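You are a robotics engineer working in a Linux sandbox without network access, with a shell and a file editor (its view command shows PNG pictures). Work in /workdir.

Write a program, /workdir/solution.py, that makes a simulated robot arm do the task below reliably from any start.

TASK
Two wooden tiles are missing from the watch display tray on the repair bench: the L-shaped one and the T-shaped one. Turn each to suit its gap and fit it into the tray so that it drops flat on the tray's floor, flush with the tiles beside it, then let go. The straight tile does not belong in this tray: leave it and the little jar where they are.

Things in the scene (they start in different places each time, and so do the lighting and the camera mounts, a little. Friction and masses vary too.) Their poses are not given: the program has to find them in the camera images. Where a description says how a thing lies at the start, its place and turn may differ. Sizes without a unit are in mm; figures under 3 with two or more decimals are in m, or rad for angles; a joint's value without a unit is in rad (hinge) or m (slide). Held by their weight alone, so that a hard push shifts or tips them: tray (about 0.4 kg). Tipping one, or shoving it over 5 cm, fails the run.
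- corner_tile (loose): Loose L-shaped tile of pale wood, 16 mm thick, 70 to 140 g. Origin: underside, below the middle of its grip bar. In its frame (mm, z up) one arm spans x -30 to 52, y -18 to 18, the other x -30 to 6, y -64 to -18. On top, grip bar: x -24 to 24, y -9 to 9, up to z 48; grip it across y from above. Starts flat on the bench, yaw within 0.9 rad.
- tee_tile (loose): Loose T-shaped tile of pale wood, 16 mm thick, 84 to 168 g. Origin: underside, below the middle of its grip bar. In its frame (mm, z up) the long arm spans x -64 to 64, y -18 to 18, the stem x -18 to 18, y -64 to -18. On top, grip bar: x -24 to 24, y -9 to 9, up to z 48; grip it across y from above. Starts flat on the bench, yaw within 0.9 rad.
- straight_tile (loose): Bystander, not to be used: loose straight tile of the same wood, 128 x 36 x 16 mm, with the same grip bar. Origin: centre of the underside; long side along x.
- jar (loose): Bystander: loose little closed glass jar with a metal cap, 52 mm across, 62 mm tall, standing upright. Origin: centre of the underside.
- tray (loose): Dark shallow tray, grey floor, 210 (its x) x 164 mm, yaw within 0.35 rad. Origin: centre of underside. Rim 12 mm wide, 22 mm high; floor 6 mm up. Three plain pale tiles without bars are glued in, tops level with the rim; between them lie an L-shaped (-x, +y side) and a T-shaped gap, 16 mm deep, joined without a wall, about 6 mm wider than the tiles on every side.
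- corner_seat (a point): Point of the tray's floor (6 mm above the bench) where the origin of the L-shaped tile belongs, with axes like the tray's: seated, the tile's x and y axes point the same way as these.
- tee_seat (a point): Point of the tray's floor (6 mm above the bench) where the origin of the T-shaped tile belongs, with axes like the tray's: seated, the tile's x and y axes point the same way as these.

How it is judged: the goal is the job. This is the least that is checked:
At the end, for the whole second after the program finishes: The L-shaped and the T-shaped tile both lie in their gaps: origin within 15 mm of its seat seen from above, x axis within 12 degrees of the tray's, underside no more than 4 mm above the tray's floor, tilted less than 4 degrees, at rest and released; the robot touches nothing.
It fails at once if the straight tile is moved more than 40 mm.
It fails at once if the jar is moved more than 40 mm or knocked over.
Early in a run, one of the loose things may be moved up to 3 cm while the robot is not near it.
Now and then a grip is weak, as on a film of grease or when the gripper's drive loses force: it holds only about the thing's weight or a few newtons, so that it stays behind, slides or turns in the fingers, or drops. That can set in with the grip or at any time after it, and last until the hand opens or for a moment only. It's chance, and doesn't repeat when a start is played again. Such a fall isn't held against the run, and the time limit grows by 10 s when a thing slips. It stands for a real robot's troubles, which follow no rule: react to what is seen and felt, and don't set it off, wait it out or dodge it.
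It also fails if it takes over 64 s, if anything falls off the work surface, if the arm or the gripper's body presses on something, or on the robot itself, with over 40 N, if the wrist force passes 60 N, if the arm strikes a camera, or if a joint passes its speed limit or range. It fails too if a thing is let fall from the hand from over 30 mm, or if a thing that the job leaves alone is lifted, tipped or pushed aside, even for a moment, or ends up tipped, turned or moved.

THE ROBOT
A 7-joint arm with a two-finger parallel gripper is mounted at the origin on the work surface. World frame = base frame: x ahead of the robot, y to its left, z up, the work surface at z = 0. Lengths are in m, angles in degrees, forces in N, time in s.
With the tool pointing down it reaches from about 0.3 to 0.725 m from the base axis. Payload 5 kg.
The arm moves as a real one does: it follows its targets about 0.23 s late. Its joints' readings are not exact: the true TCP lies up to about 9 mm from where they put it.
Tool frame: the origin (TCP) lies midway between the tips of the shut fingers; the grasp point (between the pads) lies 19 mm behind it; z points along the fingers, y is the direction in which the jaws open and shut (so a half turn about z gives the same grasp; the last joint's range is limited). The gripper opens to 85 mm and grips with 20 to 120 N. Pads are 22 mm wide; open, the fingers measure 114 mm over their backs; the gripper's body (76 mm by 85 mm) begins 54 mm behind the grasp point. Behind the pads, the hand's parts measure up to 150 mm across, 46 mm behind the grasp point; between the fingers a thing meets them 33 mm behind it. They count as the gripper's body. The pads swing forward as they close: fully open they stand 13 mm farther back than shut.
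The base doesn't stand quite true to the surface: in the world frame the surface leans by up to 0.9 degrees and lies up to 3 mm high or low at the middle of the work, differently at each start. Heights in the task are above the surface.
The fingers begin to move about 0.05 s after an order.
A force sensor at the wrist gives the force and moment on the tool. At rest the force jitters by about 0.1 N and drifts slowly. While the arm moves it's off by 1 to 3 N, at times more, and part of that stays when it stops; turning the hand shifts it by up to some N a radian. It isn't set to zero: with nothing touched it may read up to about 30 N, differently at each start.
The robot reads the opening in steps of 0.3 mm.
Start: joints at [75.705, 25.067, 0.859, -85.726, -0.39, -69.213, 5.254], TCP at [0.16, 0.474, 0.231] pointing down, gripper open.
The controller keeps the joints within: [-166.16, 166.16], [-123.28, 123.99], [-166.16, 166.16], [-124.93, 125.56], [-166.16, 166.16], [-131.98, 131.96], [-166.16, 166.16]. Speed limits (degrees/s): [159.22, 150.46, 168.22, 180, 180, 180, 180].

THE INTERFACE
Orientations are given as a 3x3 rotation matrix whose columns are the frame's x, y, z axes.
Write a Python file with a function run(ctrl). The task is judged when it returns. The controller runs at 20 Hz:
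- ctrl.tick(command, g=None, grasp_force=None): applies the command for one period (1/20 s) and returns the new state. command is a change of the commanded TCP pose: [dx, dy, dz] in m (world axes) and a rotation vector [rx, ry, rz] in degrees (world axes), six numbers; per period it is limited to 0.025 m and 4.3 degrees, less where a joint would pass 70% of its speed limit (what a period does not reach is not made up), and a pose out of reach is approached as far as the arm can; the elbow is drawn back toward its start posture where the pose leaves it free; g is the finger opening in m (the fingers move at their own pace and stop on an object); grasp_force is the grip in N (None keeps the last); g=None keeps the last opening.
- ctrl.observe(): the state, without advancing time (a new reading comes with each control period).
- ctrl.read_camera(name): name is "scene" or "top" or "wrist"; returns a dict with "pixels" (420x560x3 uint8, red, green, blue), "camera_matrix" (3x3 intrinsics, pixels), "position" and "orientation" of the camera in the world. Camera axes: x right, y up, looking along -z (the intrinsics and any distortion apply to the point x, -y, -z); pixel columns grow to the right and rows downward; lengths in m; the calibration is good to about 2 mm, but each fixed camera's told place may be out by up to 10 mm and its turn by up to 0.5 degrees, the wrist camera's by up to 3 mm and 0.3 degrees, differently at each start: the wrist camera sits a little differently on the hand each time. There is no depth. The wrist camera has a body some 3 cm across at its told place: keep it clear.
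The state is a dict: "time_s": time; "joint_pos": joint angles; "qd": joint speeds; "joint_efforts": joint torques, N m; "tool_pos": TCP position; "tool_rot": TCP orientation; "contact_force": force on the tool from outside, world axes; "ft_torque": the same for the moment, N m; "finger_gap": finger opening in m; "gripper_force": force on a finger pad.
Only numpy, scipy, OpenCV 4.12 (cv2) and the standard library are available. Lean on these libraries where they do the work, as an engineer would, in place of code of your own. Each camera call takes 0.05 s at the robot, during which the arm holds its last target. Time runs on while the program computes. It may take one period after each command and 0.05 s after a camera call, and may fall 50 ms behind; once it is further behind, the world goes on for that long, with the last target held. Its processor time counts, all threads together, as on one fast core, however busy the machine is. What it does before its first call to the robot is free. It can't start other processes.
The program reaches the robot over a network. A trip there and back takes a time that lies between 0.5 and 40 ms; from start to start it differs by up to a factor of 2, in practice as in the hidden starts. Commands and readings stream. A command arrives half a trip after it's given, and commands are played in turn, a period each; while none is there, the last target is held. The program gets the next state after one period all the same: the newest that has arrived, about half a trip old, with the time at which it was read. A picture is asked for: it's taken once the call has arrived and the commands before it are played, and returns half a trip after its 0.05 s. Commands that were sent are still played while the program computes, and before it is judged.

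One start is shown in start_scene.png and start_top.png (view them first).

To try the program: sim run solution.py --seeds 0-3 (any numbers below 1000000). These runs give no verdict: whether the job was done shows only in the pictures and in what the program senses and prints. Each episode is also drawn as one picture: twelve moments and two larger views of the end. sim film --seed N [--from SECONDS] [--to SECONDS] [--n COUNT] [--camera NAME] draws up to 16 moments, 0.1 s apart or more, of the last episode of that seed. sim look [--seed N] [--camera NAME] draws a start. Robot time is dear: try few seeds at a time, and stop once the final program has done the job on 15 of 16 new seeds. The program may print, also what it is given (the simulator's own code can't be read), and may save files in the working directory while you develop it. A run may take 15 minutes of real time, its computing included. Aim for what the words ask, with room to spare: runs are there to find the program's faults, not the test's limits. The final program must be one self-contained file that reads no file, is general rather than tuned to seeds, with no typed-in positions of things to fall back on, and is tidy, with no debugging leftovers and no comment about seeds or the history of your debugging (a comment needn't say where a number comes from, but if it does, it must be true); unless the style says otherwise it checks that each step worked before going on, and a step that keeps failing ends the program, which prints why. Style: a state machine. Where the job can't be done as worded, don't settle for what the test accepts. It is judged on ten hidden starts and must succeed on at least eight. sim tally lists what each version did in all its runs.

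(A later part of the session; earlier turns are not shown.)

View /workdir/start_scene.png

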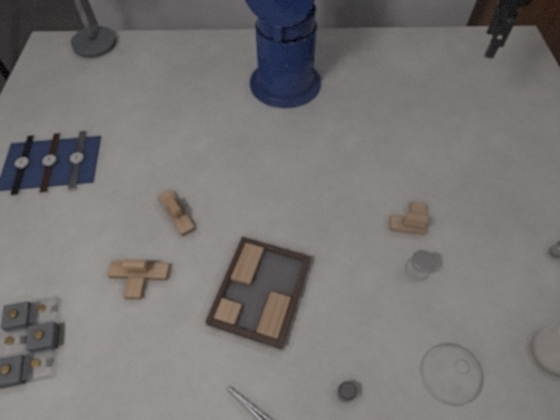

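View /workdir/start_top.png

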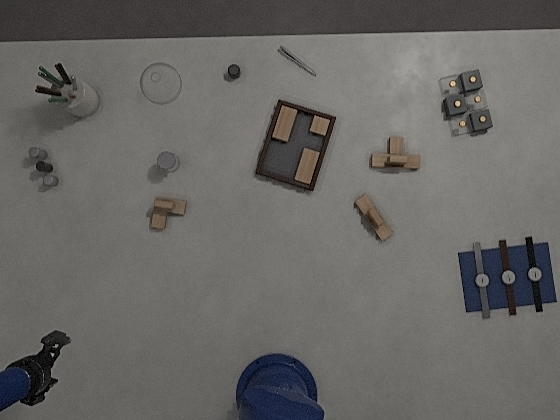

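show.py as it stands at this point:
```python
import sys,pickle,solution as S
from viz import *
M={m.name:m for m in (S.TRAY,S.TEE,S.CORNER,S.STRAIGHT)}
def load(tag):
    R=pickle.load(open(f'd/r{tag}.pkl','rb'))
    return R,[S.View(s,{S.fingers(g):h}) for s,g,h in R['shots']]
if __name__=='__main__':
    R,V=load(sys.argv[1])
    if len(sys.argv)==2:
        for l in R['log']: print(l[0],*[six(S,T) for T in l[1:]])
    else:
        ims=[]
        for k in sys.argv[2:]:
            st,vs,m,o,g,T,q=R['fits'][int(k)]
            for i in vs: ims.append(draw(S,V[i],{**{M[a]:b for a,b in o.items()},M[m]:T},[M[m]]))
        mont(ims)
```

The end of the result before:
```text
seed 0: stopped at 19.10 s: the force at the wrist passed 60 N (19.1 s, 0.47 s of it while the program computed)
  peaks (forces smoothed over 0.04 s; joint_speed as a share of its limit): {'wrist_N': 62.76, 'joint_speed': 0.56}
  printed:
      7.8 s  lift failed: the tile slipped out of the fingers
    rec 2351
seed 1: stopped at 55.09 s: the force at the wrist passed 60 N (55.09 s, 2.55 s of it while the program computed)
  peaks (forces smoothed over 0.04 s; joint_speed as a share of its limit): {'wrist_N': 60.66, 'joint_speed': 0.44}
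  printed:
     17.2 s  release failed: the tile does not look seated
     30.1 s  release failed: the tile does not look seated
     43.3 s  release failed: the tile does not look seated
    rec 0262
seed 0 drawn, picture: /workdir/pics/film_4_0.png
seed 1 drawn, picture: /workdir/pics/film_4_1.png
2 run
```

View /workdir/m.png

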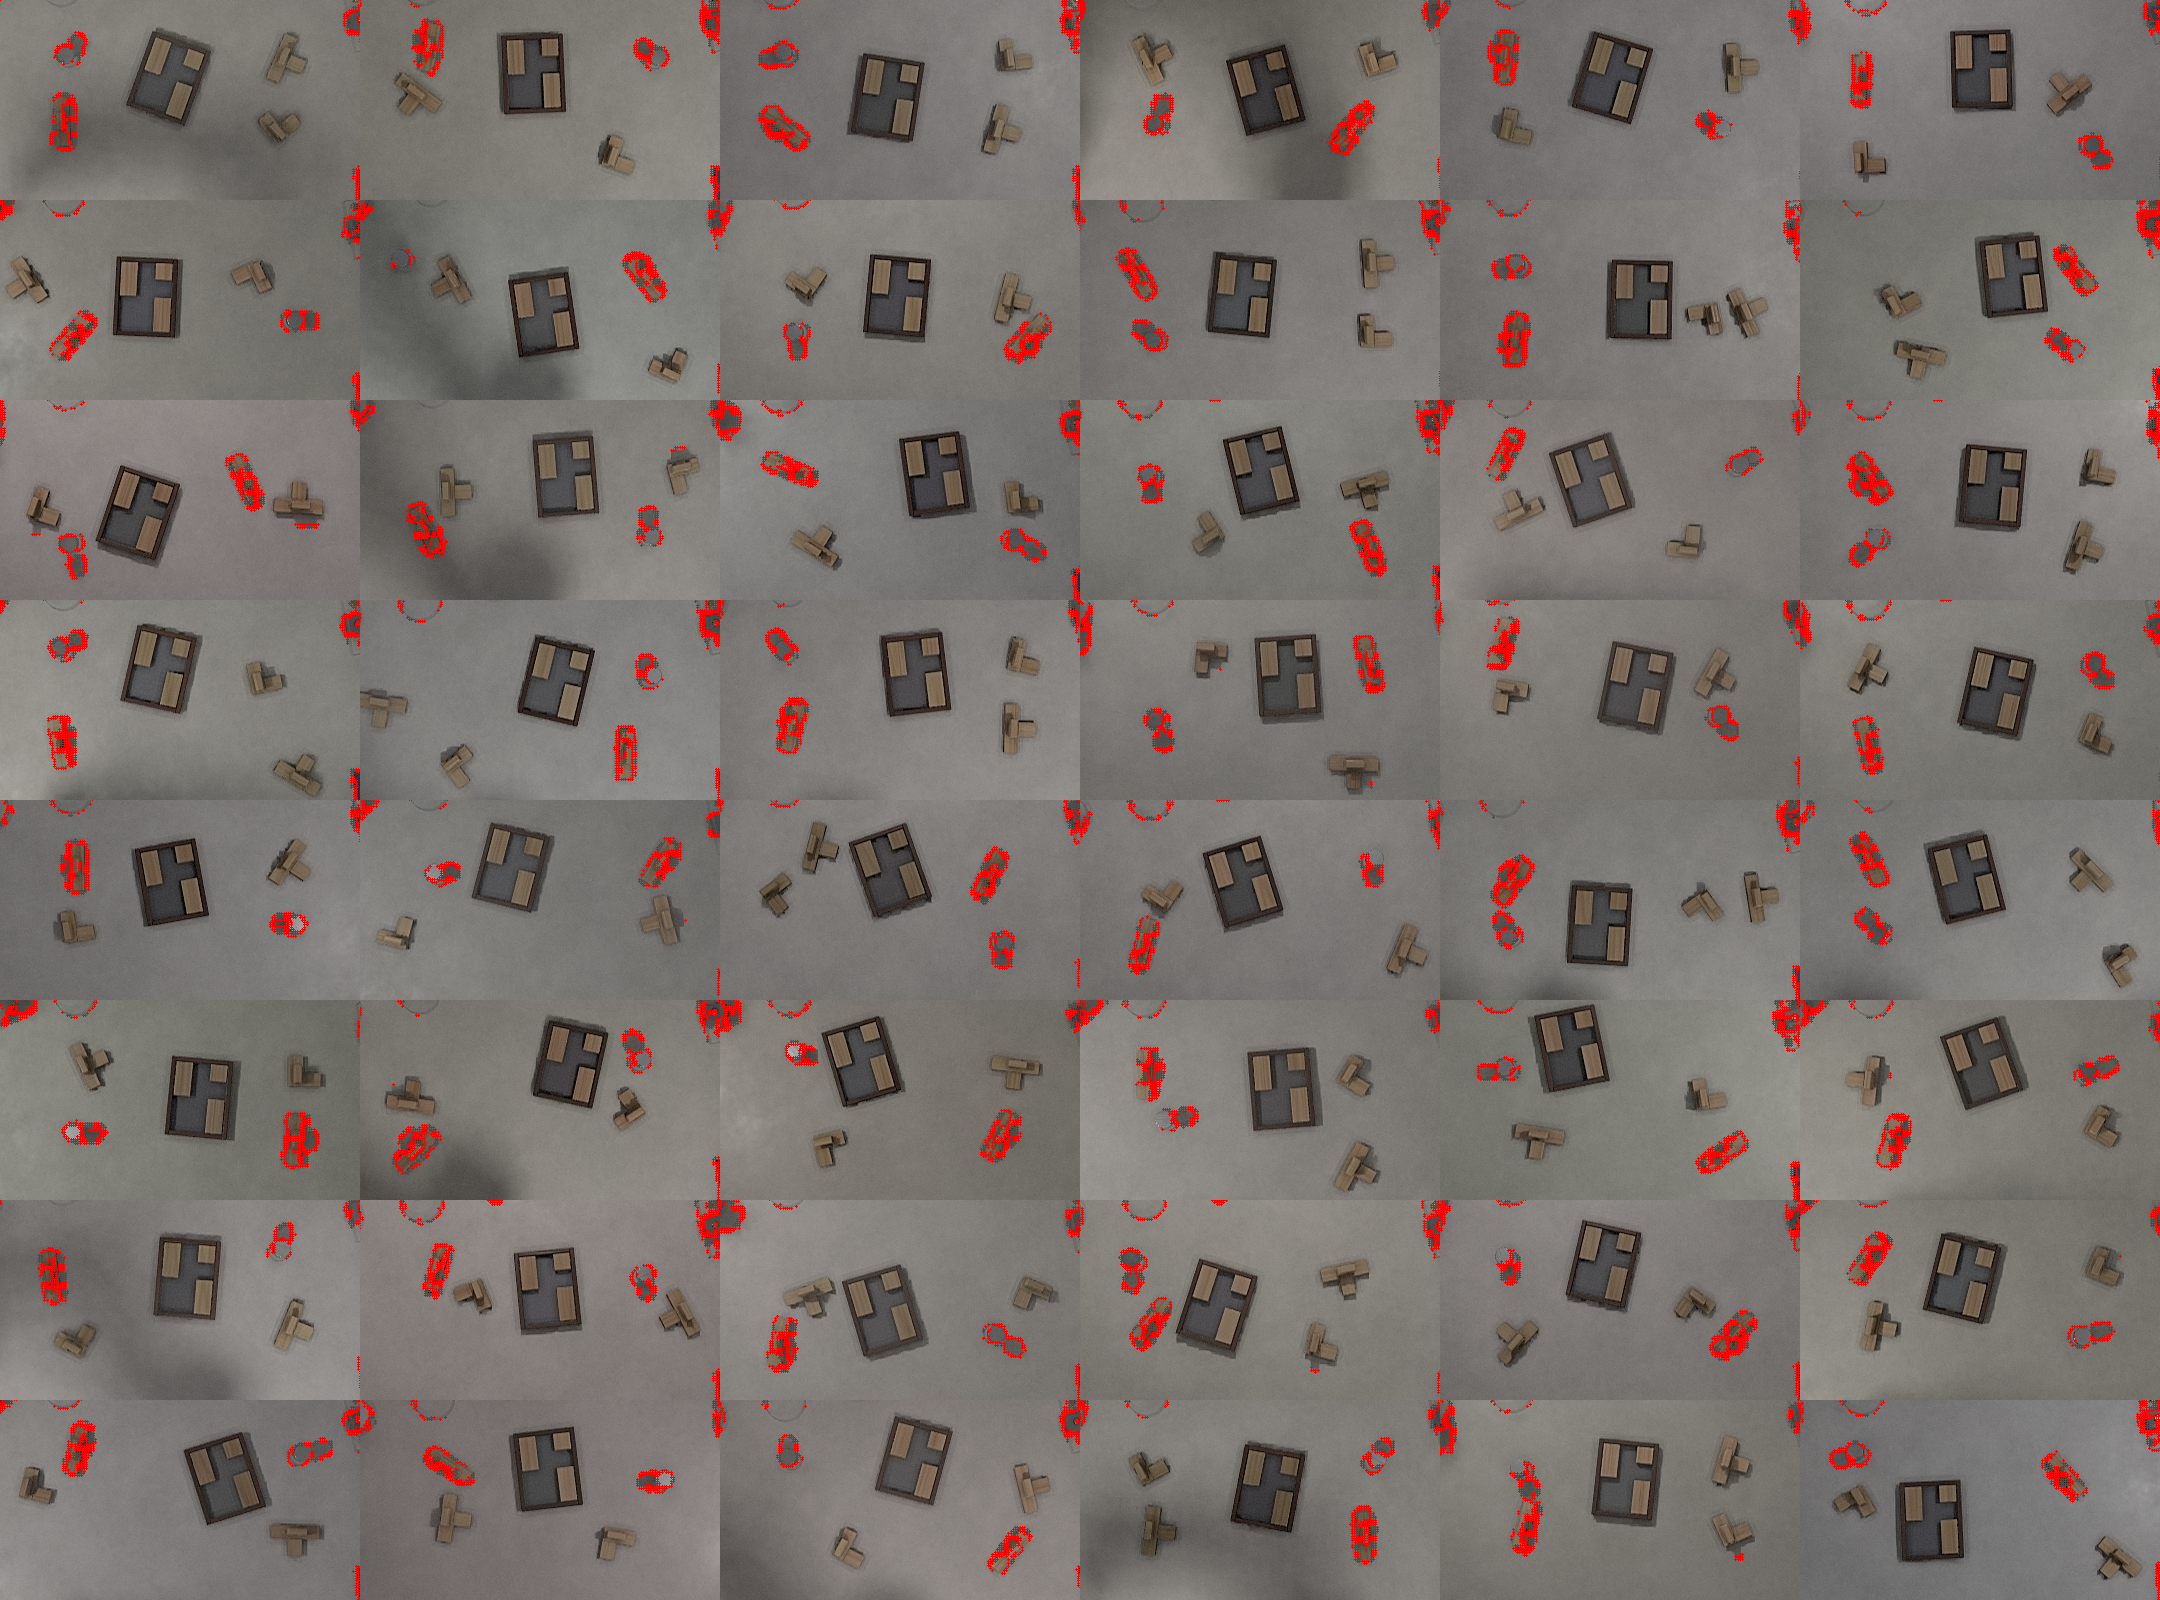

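```bash
cd /workdir; python3 show.py 2351; python3 show.py 0262 | head -60; cat > ticks.py <<'E'
import sys,pickle,numpy as np
np.set_printoptions(precision=1,suppress=True)
R=pickle.load(open(f'd/r{sys.argv[1]}.pkl','rb'));f0=R['ticks'][0][1]['contact_force']
for n,s,t in R['ticks']:
    if float(sys.argv[2])<s['time_s']<float(sys.argv[3]): print('%.2f'%s['time_s'],n,t[:3,3]*1e3,s['tool_pos']*1e3,s['contact_force']-f0,'%.1f %.1f'%(s['finger_gap']*1e3,s['gripper_force']))
E
python3 ticks.py 2351 17.6 20;python3 ticks.py 0262 15 16.8;  python3 ticks.py 2351 6.2 7.9
```

```text
0.0 survey
  #0 fit tray q0.84 [512.4  18.   -0.3  -0.    0.  -20.1] [-318.8 -479.9 -231.5    0.1    0.   -91.5]
  #1 fit T tile q0.95 [ 549.8 -286.7    0.1    0.     0.    31.9] [-595.7 -612.5 -231.4    0.1   -0.1  -39.5]
  #2 fit straight tile q0.99 [667.  277.9   0.    0.    0.  -40.6] [ -23.1 -543.5 -230.8    0.1    0.  -112. ]
  #3 fit L tile q0.97 [ 444.  -213.7    0.     0.    -0.    52.1] [-560.3 -488.9 -231.5    0.    -0.1  -19.3]
0.1 locate
  #4 fit L tile q0.95 [ 446.9 -218.5    3.7   -0.6    0.2   53.4] [ -2.8  -4.1 -96.   -0.7   0.2   1.3]
4.0 grasp
  #5 fit L tile q0.95 [ 447.  -218.7    3.4   -1.1    0.3   53.4] [ -0.   -1.7 -71.6  -0.7   0.1  -0. ]
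6.6 lift
7.8 locate
  #6 fit L tile q0.95 [ 443.3 -217.     3.8   -0.5    0.1   53.2] [ -1.2   2.4 -99.2  -0.6   0.2  -0.2]
8.5 grasp
  #7 fit L tile q0.94 [ 443.4 -217.     3.6   -1.     0.2   53.2] [ -0.9   0.  -74.   -0.6   0.2  -0. ]
10.7 lift
  #8 fit L tile q0.93 [ 443.1 -217.    79.1   -0.1    0.2   53.3] [ -0.6  -0.6 -24.5  -0.1   0.3   0.1]
13.0 carry
  #9 fit tray q0.96 [514.1  18.2   6.5   0.8  -1.1 -19.4] [ 60.3 -44.2 -95.6   1.1  -1.5   0.8]
  #10 fit L tile q0.92 [472.7  80.4  79.6  -0.4   0.3 -20. ] [ -0.4  -0.4 -22.7  -0.1  -0.1   0.2]
15.3 insert
  #11 fit tray q0.92 [513.7  18.    7.3   0.8  -0.9 -19.2] [ 57.1 -46.4 -53.2  -0.    0.1   0.3]
  #12 fit L tile q0.78 [474.9  79.4  38.6   0.7  -1.4 -18.5] [  0.5  -1.1 -21.5  -0.1  -0.4   1.1]
  #13 fit L tile q0.95 [475.8  81.   15.9   0.8  -1.4 -19.8] [  0.6  -0.6 -19.8  -0.2  -0.7   0.5]
19.1 release
0.0 survey
  #0 fit tray q0.72 [486.2  51.9  -0.5  -0.    0.   17.6] [-295.  -444.2 -231.7    0.    -0.   -53.8]
  #1 fit T tile q0.93 [ 549.1 -329.8    0.    -0.1    0.   -98.1] [-636.7 -625.6 -231.6   -0.     0.1 -169.5]
  #2 fit straight tile q0.98 [ 664.9  401.4    0.    -0.     0.  -170.6] [  93.3 -502.1 -230.6   -0.1    0.   118. ]
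  #3 fit L tile q0.99 [564.6 267.    0.   -0.    0.  -96.8] [ -66.2 -450.  -230.9    0.     0.1 -168.2]
0.1 locate
  #4 fit L tile q0.90 [578.6 260.8   1.2  -0.2   0.1 -95. ] [  4.3  15.3 -99.7  -0.    0.2   1.8]
4.0 grasp
  #5 fit L tile q0.87 [578.1 261.    0.8  -0.4   0.2 -94.9] [  0.2  -1.  -73.8  -0.3   0.2   0.1]
7.0 lift
  #6 fit L tile q0.86 [579.7 261.1  78.4  -0.8   0.3 -94.9] [ -0.3   1.9 -21.4  -0.7   0.4  -0. ]
9.0 carry
  #7 fit tray q0.89 [496.5  41.9   2.3   0.2  -0.3  18.4] [ 63.8 -56.9 -99.3   0.3  -0.3   0.7]
  #8 fit L tile q0.89 [418.5  78.9  81.   -1.    0.3  17.9] [  0.8   2.1 -20.6  -1.    0.3   0.2]
11.8 insert
  #9 fit tray q0.77 [496.2  41.7   3.    0.2  -0.4  18. ] [ 57.2 -44.5 -51.9  -1.    0.4  -0.1]
  #10 fit L tile q0.76 [428.4  68.2  36.2   0.2  -0.6  18.4] [  1.5   2.5 -18.9  -1.    0.2   0.2]
  #11 fit L tile q0.60 [428.8  68.4  11.8   0.2  -0.7  17.6] [  2.    2.4 -16.8  -1.   -0.1  -0.2]
  #12 BEST L tile q0.81 [429.5  68.6  12.9   0.2  -4.1  17.6] [  2.7   2.3 -15.7  -1.   -3.5  -0.2]
15.7 release
  #13 fit tray q0.81 [496.6  41.8   3.2   0.2  -1.3  18. ] [ 58.4 -45.8 -98.4  -1.1  -0.7   0.3]
  #14 fit L tile q0.81 [430.4  69.2  15.2   1.3  -6.9  17. ] [  3.9   0.8 -86.8   0.   -6.3  -0.7]
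17.2 relocate
  #15 fit tray q0.72 [497.   41.9   1.2  -0.1   0.1  18.3] [  88.5  -89.3 -132.7   -0.     0.1    1.3]
  #16 BEST L tile q0.76 [429.2  67.5  12.5  -1.4   1.8  17.7] [  31.1  -45.  -121.4   -1.3    1.8    0.7]
19.7 grasp
  #17 fit L tile q0.61 [429.3  68.8  12.9  -1.2   1.4  17.9] [  0.1   1.  -73.5   0.2  -0.3   0.2]
23.2 lift
  #18 fit L tile q0.94 [426.2  72.   73.3   0.2   0.1  17.3] [ -2.4   2.8 -27.2   0.2   0.1  -0.6]
25.2 carry
  #19 fit tray q0.83 [496.6  41.9   3.1   0.3  -0.9  18. ] [ 54.5 -42.8 -98.2   0.3  -0.8  -0.5]
  #20 fit L tile q0.86 [427.7  67.3  74.1   0.1   0.2  18.2] [ -2.7   3.1 -27.2   0.1   0.2  -0.3]
25.7 insert
  #21 fit tray q0.78 [496.4  41.9   3.4   0.2  -1.   18.1] [ 53.  -43.4 -60.5  -0.    0.2  -0.3]
  #22 fit L tile q0.74 [428.9  68.6  36.3   0.5  -1.1  18.3] [ -2.    3.3 -26.6   0.2   0.1  -0.1]
  #23 BEST L tile q0.91 [430.4  69.   37.9   0.5  -7.6  18.2] [ -0.4   3.3 -25.    0.2  -6.5  -0.2]
  #24 fit L tile q0.77 [428.8  68.5  14.4   0.2  -1.   17.8] [  0.5   3.5 -23.8   0.2  -6.6  -0.4]
28.7 release
  #25 fit tray q0.80 [496.4  41.9   3.4   0.2  -1.4  18. ] [ 63.7 -43.5 -93.1   0.2  -7.   -0.2]
  #26 fit L tile q0.72 [431.   68.8  16.1   0.6  -9.   17.9] [  9.    2.5 -85.7   0.6 -14.5  -0.3]
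30.1 relocate
  #27 fit tray q0.72 [497.1  41.9   1.3   0.    0.1  18.2] [  87.7  -89.9 -133.    -0.     0.2    0.5]
  #28 BEST L tile q0.74 [429.7  66.6  12.1  -4.5   1.3  18.2] [  31.1  -45.8 -122.2   -4.5    1.4    0.4]
32.5 grasp
  #29 fit L tile q0.62 [430.2  65.9  12.   -4.2   1.   19.9] [ -0.1  -1.4 -74.    0.3  -0.4   1.7]
35.7 lift
  #30 fit L tile q0.83 [425.8  70.3  74.    0.4   0.2  19.8] [ -2.8   3.3 -26.7   0.4   0.2  -0.2]
37.9 carry
  #31 fit tray q0.93 [495.3  41.6   3.1   0.4  -0.8  18.6] [ 51.6 -43.1 -99.2   0.3  -0.7   0.2]
  #32 fit L tile q0.91 [428.8  68.9  74.7   1.   -0.   17.9] [ -2.8   3.8 -27.5   1.    0.1  -0.5]
38.9 insert
  #33 fit tray q0.80 [495.1  41.7   3.3   0.3  -0.9  18.6] [ 52.9 -42.  -61.5   0.9   0.1  -0.5]
  #34 fit L tile q0.77 [427.3  67.5  36.8   0.5  -1.   19.3] [ -2.1   4.2 -26.4   1.2   0.    0.2]
  #35 fit L tile q0.65 [427.2  67.3  11.3   0.1  -1.1  18. ] [ -2.4   4.3 -24.4   1.1   0.1  -0.5]
  #36 BEST L tile q0.86 [428.5  67.4  14.4   0.2  -4.   18.3] [ -1.1   3.9 -21.4   1.2  -2.8  -0.2]
41.7 release
  #37 fit tray q0.82 [495.3  41.8   3.1   0.4  -1.3  18.6] [  54.5  -40.8 -100.8    1.3   -0.3    0.1]
  #38 fit L tile q0.73 [429.   67.   14.5  -0.5  -6.2  17.7] [ -0.2   4.  -87.7   0.5  -5.3  -0.8]
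43.3 relocate
  #39 fit tray q0.67 [495.7  41.6   1.2  -0.    0.1  18.8] [  88.5  -88.6 -132.6   -0.     0.1    1.2]
17.64 insert [474.5  81.2  56.6] [475.4  81.7  57.4] [ 0.7 -1.  -1.3] 17.3 43.9
17.69 insert [474.5  81.2  56.6] [475.5  81.8  57.3] [ 0.5 -0.9 -1.5] 17.3 43.9
17.74 insert [474.5  81.2  55.6] [475.6  81.8  57.3] [ 0.2 -1.  -1.2] 17.3 43.9
17.79 insert [474.5  81.2  54.6] [475.7  81.8  57.2] [ 0.6 -0.9 -1.3] 17.3 43.9
17.84 insert [474.5  81.2  53.7] [475.4  81.7  56.9] [ 0.7 -0.6 -1.2] 17.3 43.9
17.89 insert [474.5  81.2  52.7] [474.7  81.6  56.5] [ 0.3 -0.4 -1.1] 17.3 43.9
17.94 insert [474.5  81.2  51.7] [474.6  81.6  56. ] [ 0.6 -0.8 -1.1] 17.3 43.9
17.99 insert [474.5  81.2  50.8] [474.8  81.6  55.5] [ 0.6 -0.7 -1.1] 17.3 43.9
18.04 insert [474.5  81.2  49.8] [475.   81.7  55.1] [ 0.7 -0.8 -0.9] 17.3 43.9
18.09 insert [474.5  81.2  48.8] [475.1  81.7  54.4] [ 0.4 -0.9 -0.7] 17.3 43.9
18.14 insert [474.5  81.2  47.9] [475.1  81.7  53.4] [ 0.4 -1.  -0.8] 17.3 43.9
18.19 insert [474.5  81.2  46.9] [475.   81.6  52.2] [ 0.3 -1.2 -1.1] 17.3 43.9
18.24 insert [474.5  81.2  45.9] [474.8  81.6  51. ] [ 0.3 -1.2 -1.6] 17.3 43.9
18.29 insert [474.5  81.2  45. ] [474.7  81.5  49.8] [ 0.9 -0.9 -1.1] 17.3 43.9
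18.34 insert [474.5  81.2  44. ] [474.6  81.5  48.7] [ 0.6 -1.1 -1.1] 17.3 43.9
18.39 insert [474.5  81.2  43.1] [474.5  81.5  47.7] [ 0.7 -1.  -0.9] 17.3 43.9
18.44 insert [474.5  81.2  42.1] [474.6  81.5  46.7] [ 0.6 -0.7 -1.1] 17.3 43.9
18.49 insert [474.5  81.2  41.1] [474.6  81.5  45.8] [ 0.7 -0.8 -1. ] 17.3 43.9
18.54 insert [474.5  81.2  40.2] [474.6  81.5  44.9] [ 0.6 -0.8 -0.9] 17.3 43.9
18.59 insert [474.5  81.2  39.2] [474.7  81.5  44. ] [ 0.4 -0.7 -0.7] 17.3 43.9
18.64 insert [474.5  81.2  38.2] [474.7  81.5  43. ] [ 0.2 -0.7 -0.9] 17.3 43.9
18.69 insert [474.5  81.2  37.3] [474.7  81.5  42.1] [ 0.4 -0.8 -1.2] 17.3 43.9
18.74 insert [474.5  81.2  36.3] [474.7  81.5  41.1] [ 0.5 -0.9 -0.9] 17.3 43.9
18.79 insert [474.5  81.2  35.3] [474.7  81.5  40.1] [ 0.8 -0.9 -1. ] 17.3 43.9
18.84 insert [474.5  81.2  34.4] [474.7  81.5  39.1] [ 0.3 -0.6 -1.5] 17.3 43.9
18.89 insert [474.5  81.2  33.4] [474.6  81.5  38.2] [ 0.9 -0.7 -0.9] 17.3 43.9
18.94 insert [474.5  81.2  32.4] [474.6  81.5  37.2] [ 0.9 -1.  -0.9] 17.3 43.9
18.99 insert [474.5  81.2  31.5] [474.8  81.5  36.3] [1.9 1.  9.4] 17.3 45.3
19.04 insert [474.8  81.5  36.3] [475.1  81.5  35.8] [-6.5  5.1 59. ] 17.3 52.4
15.01 insert [427.1  64.5  35.7] [427.1  64.8  40.5] [-0.4 -0.6 -1. ] 17.3 47.3
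15.06 insert [427.1  64.5  34.7] [427.1  64.8  39.6] [-0.2 -0.1 -1.2] 17.3 47.3
15.11 insert [427.1  64.5  33.7] [427.2  64.8  38.6] [-0.4 -0.6 -1.2] 17.3 47.3
15.16 insert [427.1  64.5  32.7] [427.2  64.8  37.6] [-0.4 -0.3 -1. ] 17.3 47.3
15.21 insert [427.1  64.5  31.7] [427.2  64.8  36.6] [-0.6 -0.5 -1.4] 17.3 47.3
15.26 insert [427.1  64.5  30.7] [427.2  64.8  35.6] [-0.3 -0.1 -1.6] 17.3 47.3
15.31 insert [427.1  64.5  29.7] [427.2  64.8  34.6] [-0.4 -0.1 -1.5] 17.3 47.3
15.36 insert [427.1  64.5  28.7] [427.2  64.8  33.6] [-0.3 -0.4 -1.2] 17.3 47.3
15.41 insert [427.1  64.5  27.7] [427.2  64.8  32.6] [-0.2 -0.4 -1.1] 17.3 47.3
15.46 insert [427.1  64.5  26.7] [427.2  64.8  31.6] [-0.4 -0.4 -1. ] 17.3 47.3
15.51 insert [427.1  64.5  25.7] [427.2  64.8  30.6] [-0.3  0.  -1. ] 17.3 47.3
15.56 insert [427.1  64.5  24.7] [427.3  64.9  29.7] [-1.9  4.5 15.9] 17.3 49.6
15.61 insert [427.3  64.9  29.7] [427.6  65.1  29. ] [-5.3  7.8 32.4] 17.3 53.3
15.85 release [427.3  64.9  29.7] [427.8  65.   28.8] [-2.9  2.  20.8] 17.3 51.5
15.90 release [427.3  64.9  29.7] [427.7  65.   28.8] [ 0.2 -0.3  0.3] 23.2 0.0
15.95 release [427.3  64.9  29.7] [427.6  65.1  28.7] [-0.4 -0.3 -0. ] 30.7 0.0
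16.00 release [427.3  64.9  29.7] [427.6  65.2  28.7] [-0.6 -0.4 -0.3] 35.7 0.0
16.05 release [427.3  64.9  29.7] [427.5  65.2  28.8] [-0.5 -0.2 -0.3] 36.0 0.0
16.10 release [427.3  64.9  29.7] [427.4  65.2  28.8] [-0.4 -0.3 -0.1] 36.0 0.0
16.15 release [427.3  64.9  30. ] [427.3  65.1  28.9] [-0.4 -0.2 -0.3] 36.0 0.0
16.20 release [427.3  64.9  31.4] [427.5  65.1  29. ] [-1.  -0.2 -0.3] 36.0 0.0
16.25 release [427.3  64.9  34.9] [428.   65.2  29.3] [-0.6 -0.3 -0.3] 36.0 0.0
16.30 release [427.3  64.9  41. ] [428.5  65.2  29.5] [-0.6  0.  -0.3] 36.0 0.0
16.35 release [427.3  64.9  49.8] [428.2  65.2  29.8] [-0.4 -0.3 -0.7] 36.0 0.0
16.40 release [427.3  64.9  60.6] [426.6  64.9  31.1] [-0.4 -0.3 -1. ] 36.0 0.0
16.45 release [427.3  64.9  72.2] [425.4  64.7  34.4] [-0.4 -0.  -1.4] 36.0 0.0
16.50 release [427.3  64.9  82.9] [425.   64.6  40.1] [-0.8 -0.5 -1.3] 36.0 0.0
16.55 release [427.3  64.9  91.7] [425.4  64.7  47.9] [-0.9 -0.3 -1.4] 36.0 0.0
16.60 release [427.3  64.9  97.8] [426.1  65.   57.2] [-0.6 -0.3 -1. ] 36.0 0.0
16.65 release [427.3  64.9 101.3] [427.1  65.3  67.1] [-0.4 -0.4 -0.1] 36.0 0.0
16.70 release [427.3  64.9 102.7] [428.2  65.7  76.7] [-0.4 -0.  -0. ] 36.0 0.0
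16.75 release [427.3  64.9 103. ] [429.1  66.1  85.1] [-0.8  0.1  0.9] 36.0 0.0
6.22 grasp [ 446.7 -218.3   26.4] [ 446.3 -217.8   28. ] [-0.  -0.1 -0.5] 36.0 0.0
6.28 grasp [ 446.7 -218.3   26.4] [ 446.6 -217.9   27.7] [ 0.1  0.1 -0. ] 36.0 0.0
6.33 grasp [ 446.7 -218.3   26.4] [ 446.8 -218.    27.6] [ 0.2 -0.2  0.1] 36.0 0.0
6.38 grasp [ 446.7 -218.3   26.4] [ 446.9 -218.1   27.4] [ 0.5  0.3 -0.3] 36.0 0.0
6.42 grasp [ 446.7 -218.3   26.4] [ 447.  -218.1   27.3] [ 0.1  0.1 -0.5] 30.1 0.0
6.47 grasp [ 446.7 -218.3   26.4] [ 446.9 -218.    27.1] [0.1 0.5 0.2] 22.6 0.0
6.53 grasp [ 446.7 -218.3   26.4] [ 446.9 -218.1   27.2] [-0.4  2.2 19.3] 17.3 44.3
6.58 grasp [ 446.7 -218.3   26.4] [ 447.  -218.2   27.1] [-0.5  5.  33.2] 17.3 46.4
6.62 lift [ 446.7 -218.3   27.2] [ 447.  -218.2   27.1] [-2.5  6.4 37.6] 17.3 47.0
6.67 lift [ 446.7 -218.3   28. ] [ 447.  -218.2   27.1] [-4.4  8.2 44.5] 17.3 48.0
6.72 lift [ 446.7 -218.3   28.8] [ 447.1 -218.2   26.8] [ 1.2 -0.2  2.8] 17.3 45.3
6.78 lift [ 446.7 -218.3   29.6] [ 446.9 -218.2   26.7] [ 0.7 -0.5  1.4] 17.6 33.4
6.83 lift [ 446.7 -218.3   30.4] [ 446.7 -218.    26.5] [ 0.7 -0.   0.7] 17.9 7.1
6.88 lift [ 446.7 -218.3   30.4] [ 446.5 -218.    26.4] [ 0.3 -0.1  0.4] 17.9 5.2
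6.92 lift [ 446.7 -218.3   30.4] [ 446.5 -218.    26.3] [0.2 0.6 0.2] 17.9 4.9
6.97 lift [ 446.7 -218.3   30.4] [ 446.6 -218.1   26.3] [-0.1  0.4 -0.7] 17.9 4.7
7.03 lift [ 446.7 -218.3   30.4] [ 446.8 -218.2   26.7] [ 0.1  0.2 -0.9] 17.9 4.6
7.08 lift [ 446.7 -218.3   30.4] [ 447.2 -218.4   27.4] [-0.   0.3 -0.4] 17.9 4.5
7.12 lift [ 446.7 -218.3   30.4] [ 447.6 -218.5   28.4] [ 0.3 -0.1 -0.2] 17.9 4.4
7.17 lift [ 446.7 -218.3   30.4] [ 447.4 -218.4   29.2] [-0.   0.4 -0.5] 17.9 4.2
7.22 lift [ 446.7 -218.3   30.4] [ 447.5 -218.3   29.9] [ 0.   0.4 -0.4] 17.9 4.2
7.28 lift [ 446.7 -218.3   30.4] [ 447.5 -218.3   30.4] [ 0.3  0.3 -0.8] 17.9 4.1
7.33 lift [ 446.7 -218.3   30.7] [ 447.5 -218.3   30.6] [ 0.6  0.2 -0.4] 17.9 4.0
7.38 lift [ 446.7 -218.3   32.2] [ 447.4 -218.2   30.8] [ 0.9  0.1 -0.6] 17.9 4.0
7.42 lift [ 446.7 -218.3   35.6] [ 447.2 -218.2   30.8] [ 0.3  0.1 -0.9] 17.9 4.4
7.47 lift [ 446.7 -218.3   41.4] [ 446.9 -218.    31. ] [ 0.6  0.1 -1. ] 17.9 4.7
7.53 lift [ 446.7 -218.3   49. ] [ 446.2 -217.7   31.7] [ 0.7  0.1 -1.1] 17.9 4.8
7.58 lift [ 446.7 -218.3   57.9] [ 444.9 -217.2   33.3] [ 0.8  0.2 -1.4] 17.9 4.8
7.62 lift [ 446.7 -218.3   67. ] [ 443.  -216.5   36.1] [ 0.3  0.1 -1.9] 17.9 4.8
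7.67 lift [ 446.7 -218.3   76.2] [ 441.3 -215.8   40.6] [-0.8  0.4 -1.5] 17.9 4.8
7.72 lift [ 446.7 -218.3   85. ] [ 441.3 -215.8   47. ] [-0.9  0.7 -1.5] 17.9 4.8
7.78 lift [ 446.7 -218.3   92.7] [ 442.  -216.1   54.9] [-0.1  0.5 -0.3] 16.7 0.0
7.83 lift [ 446.7 -218.3   98.4] [ 442.9 -216.5   63.4] [ 0.4  0.6 -0.5] 8.6 0.0
7.88 locate [ 446.7 -218.3   98.4] [ 443.7 -216.8   72. ] [0.4 0.8 0.2] 1.1 0.0
```

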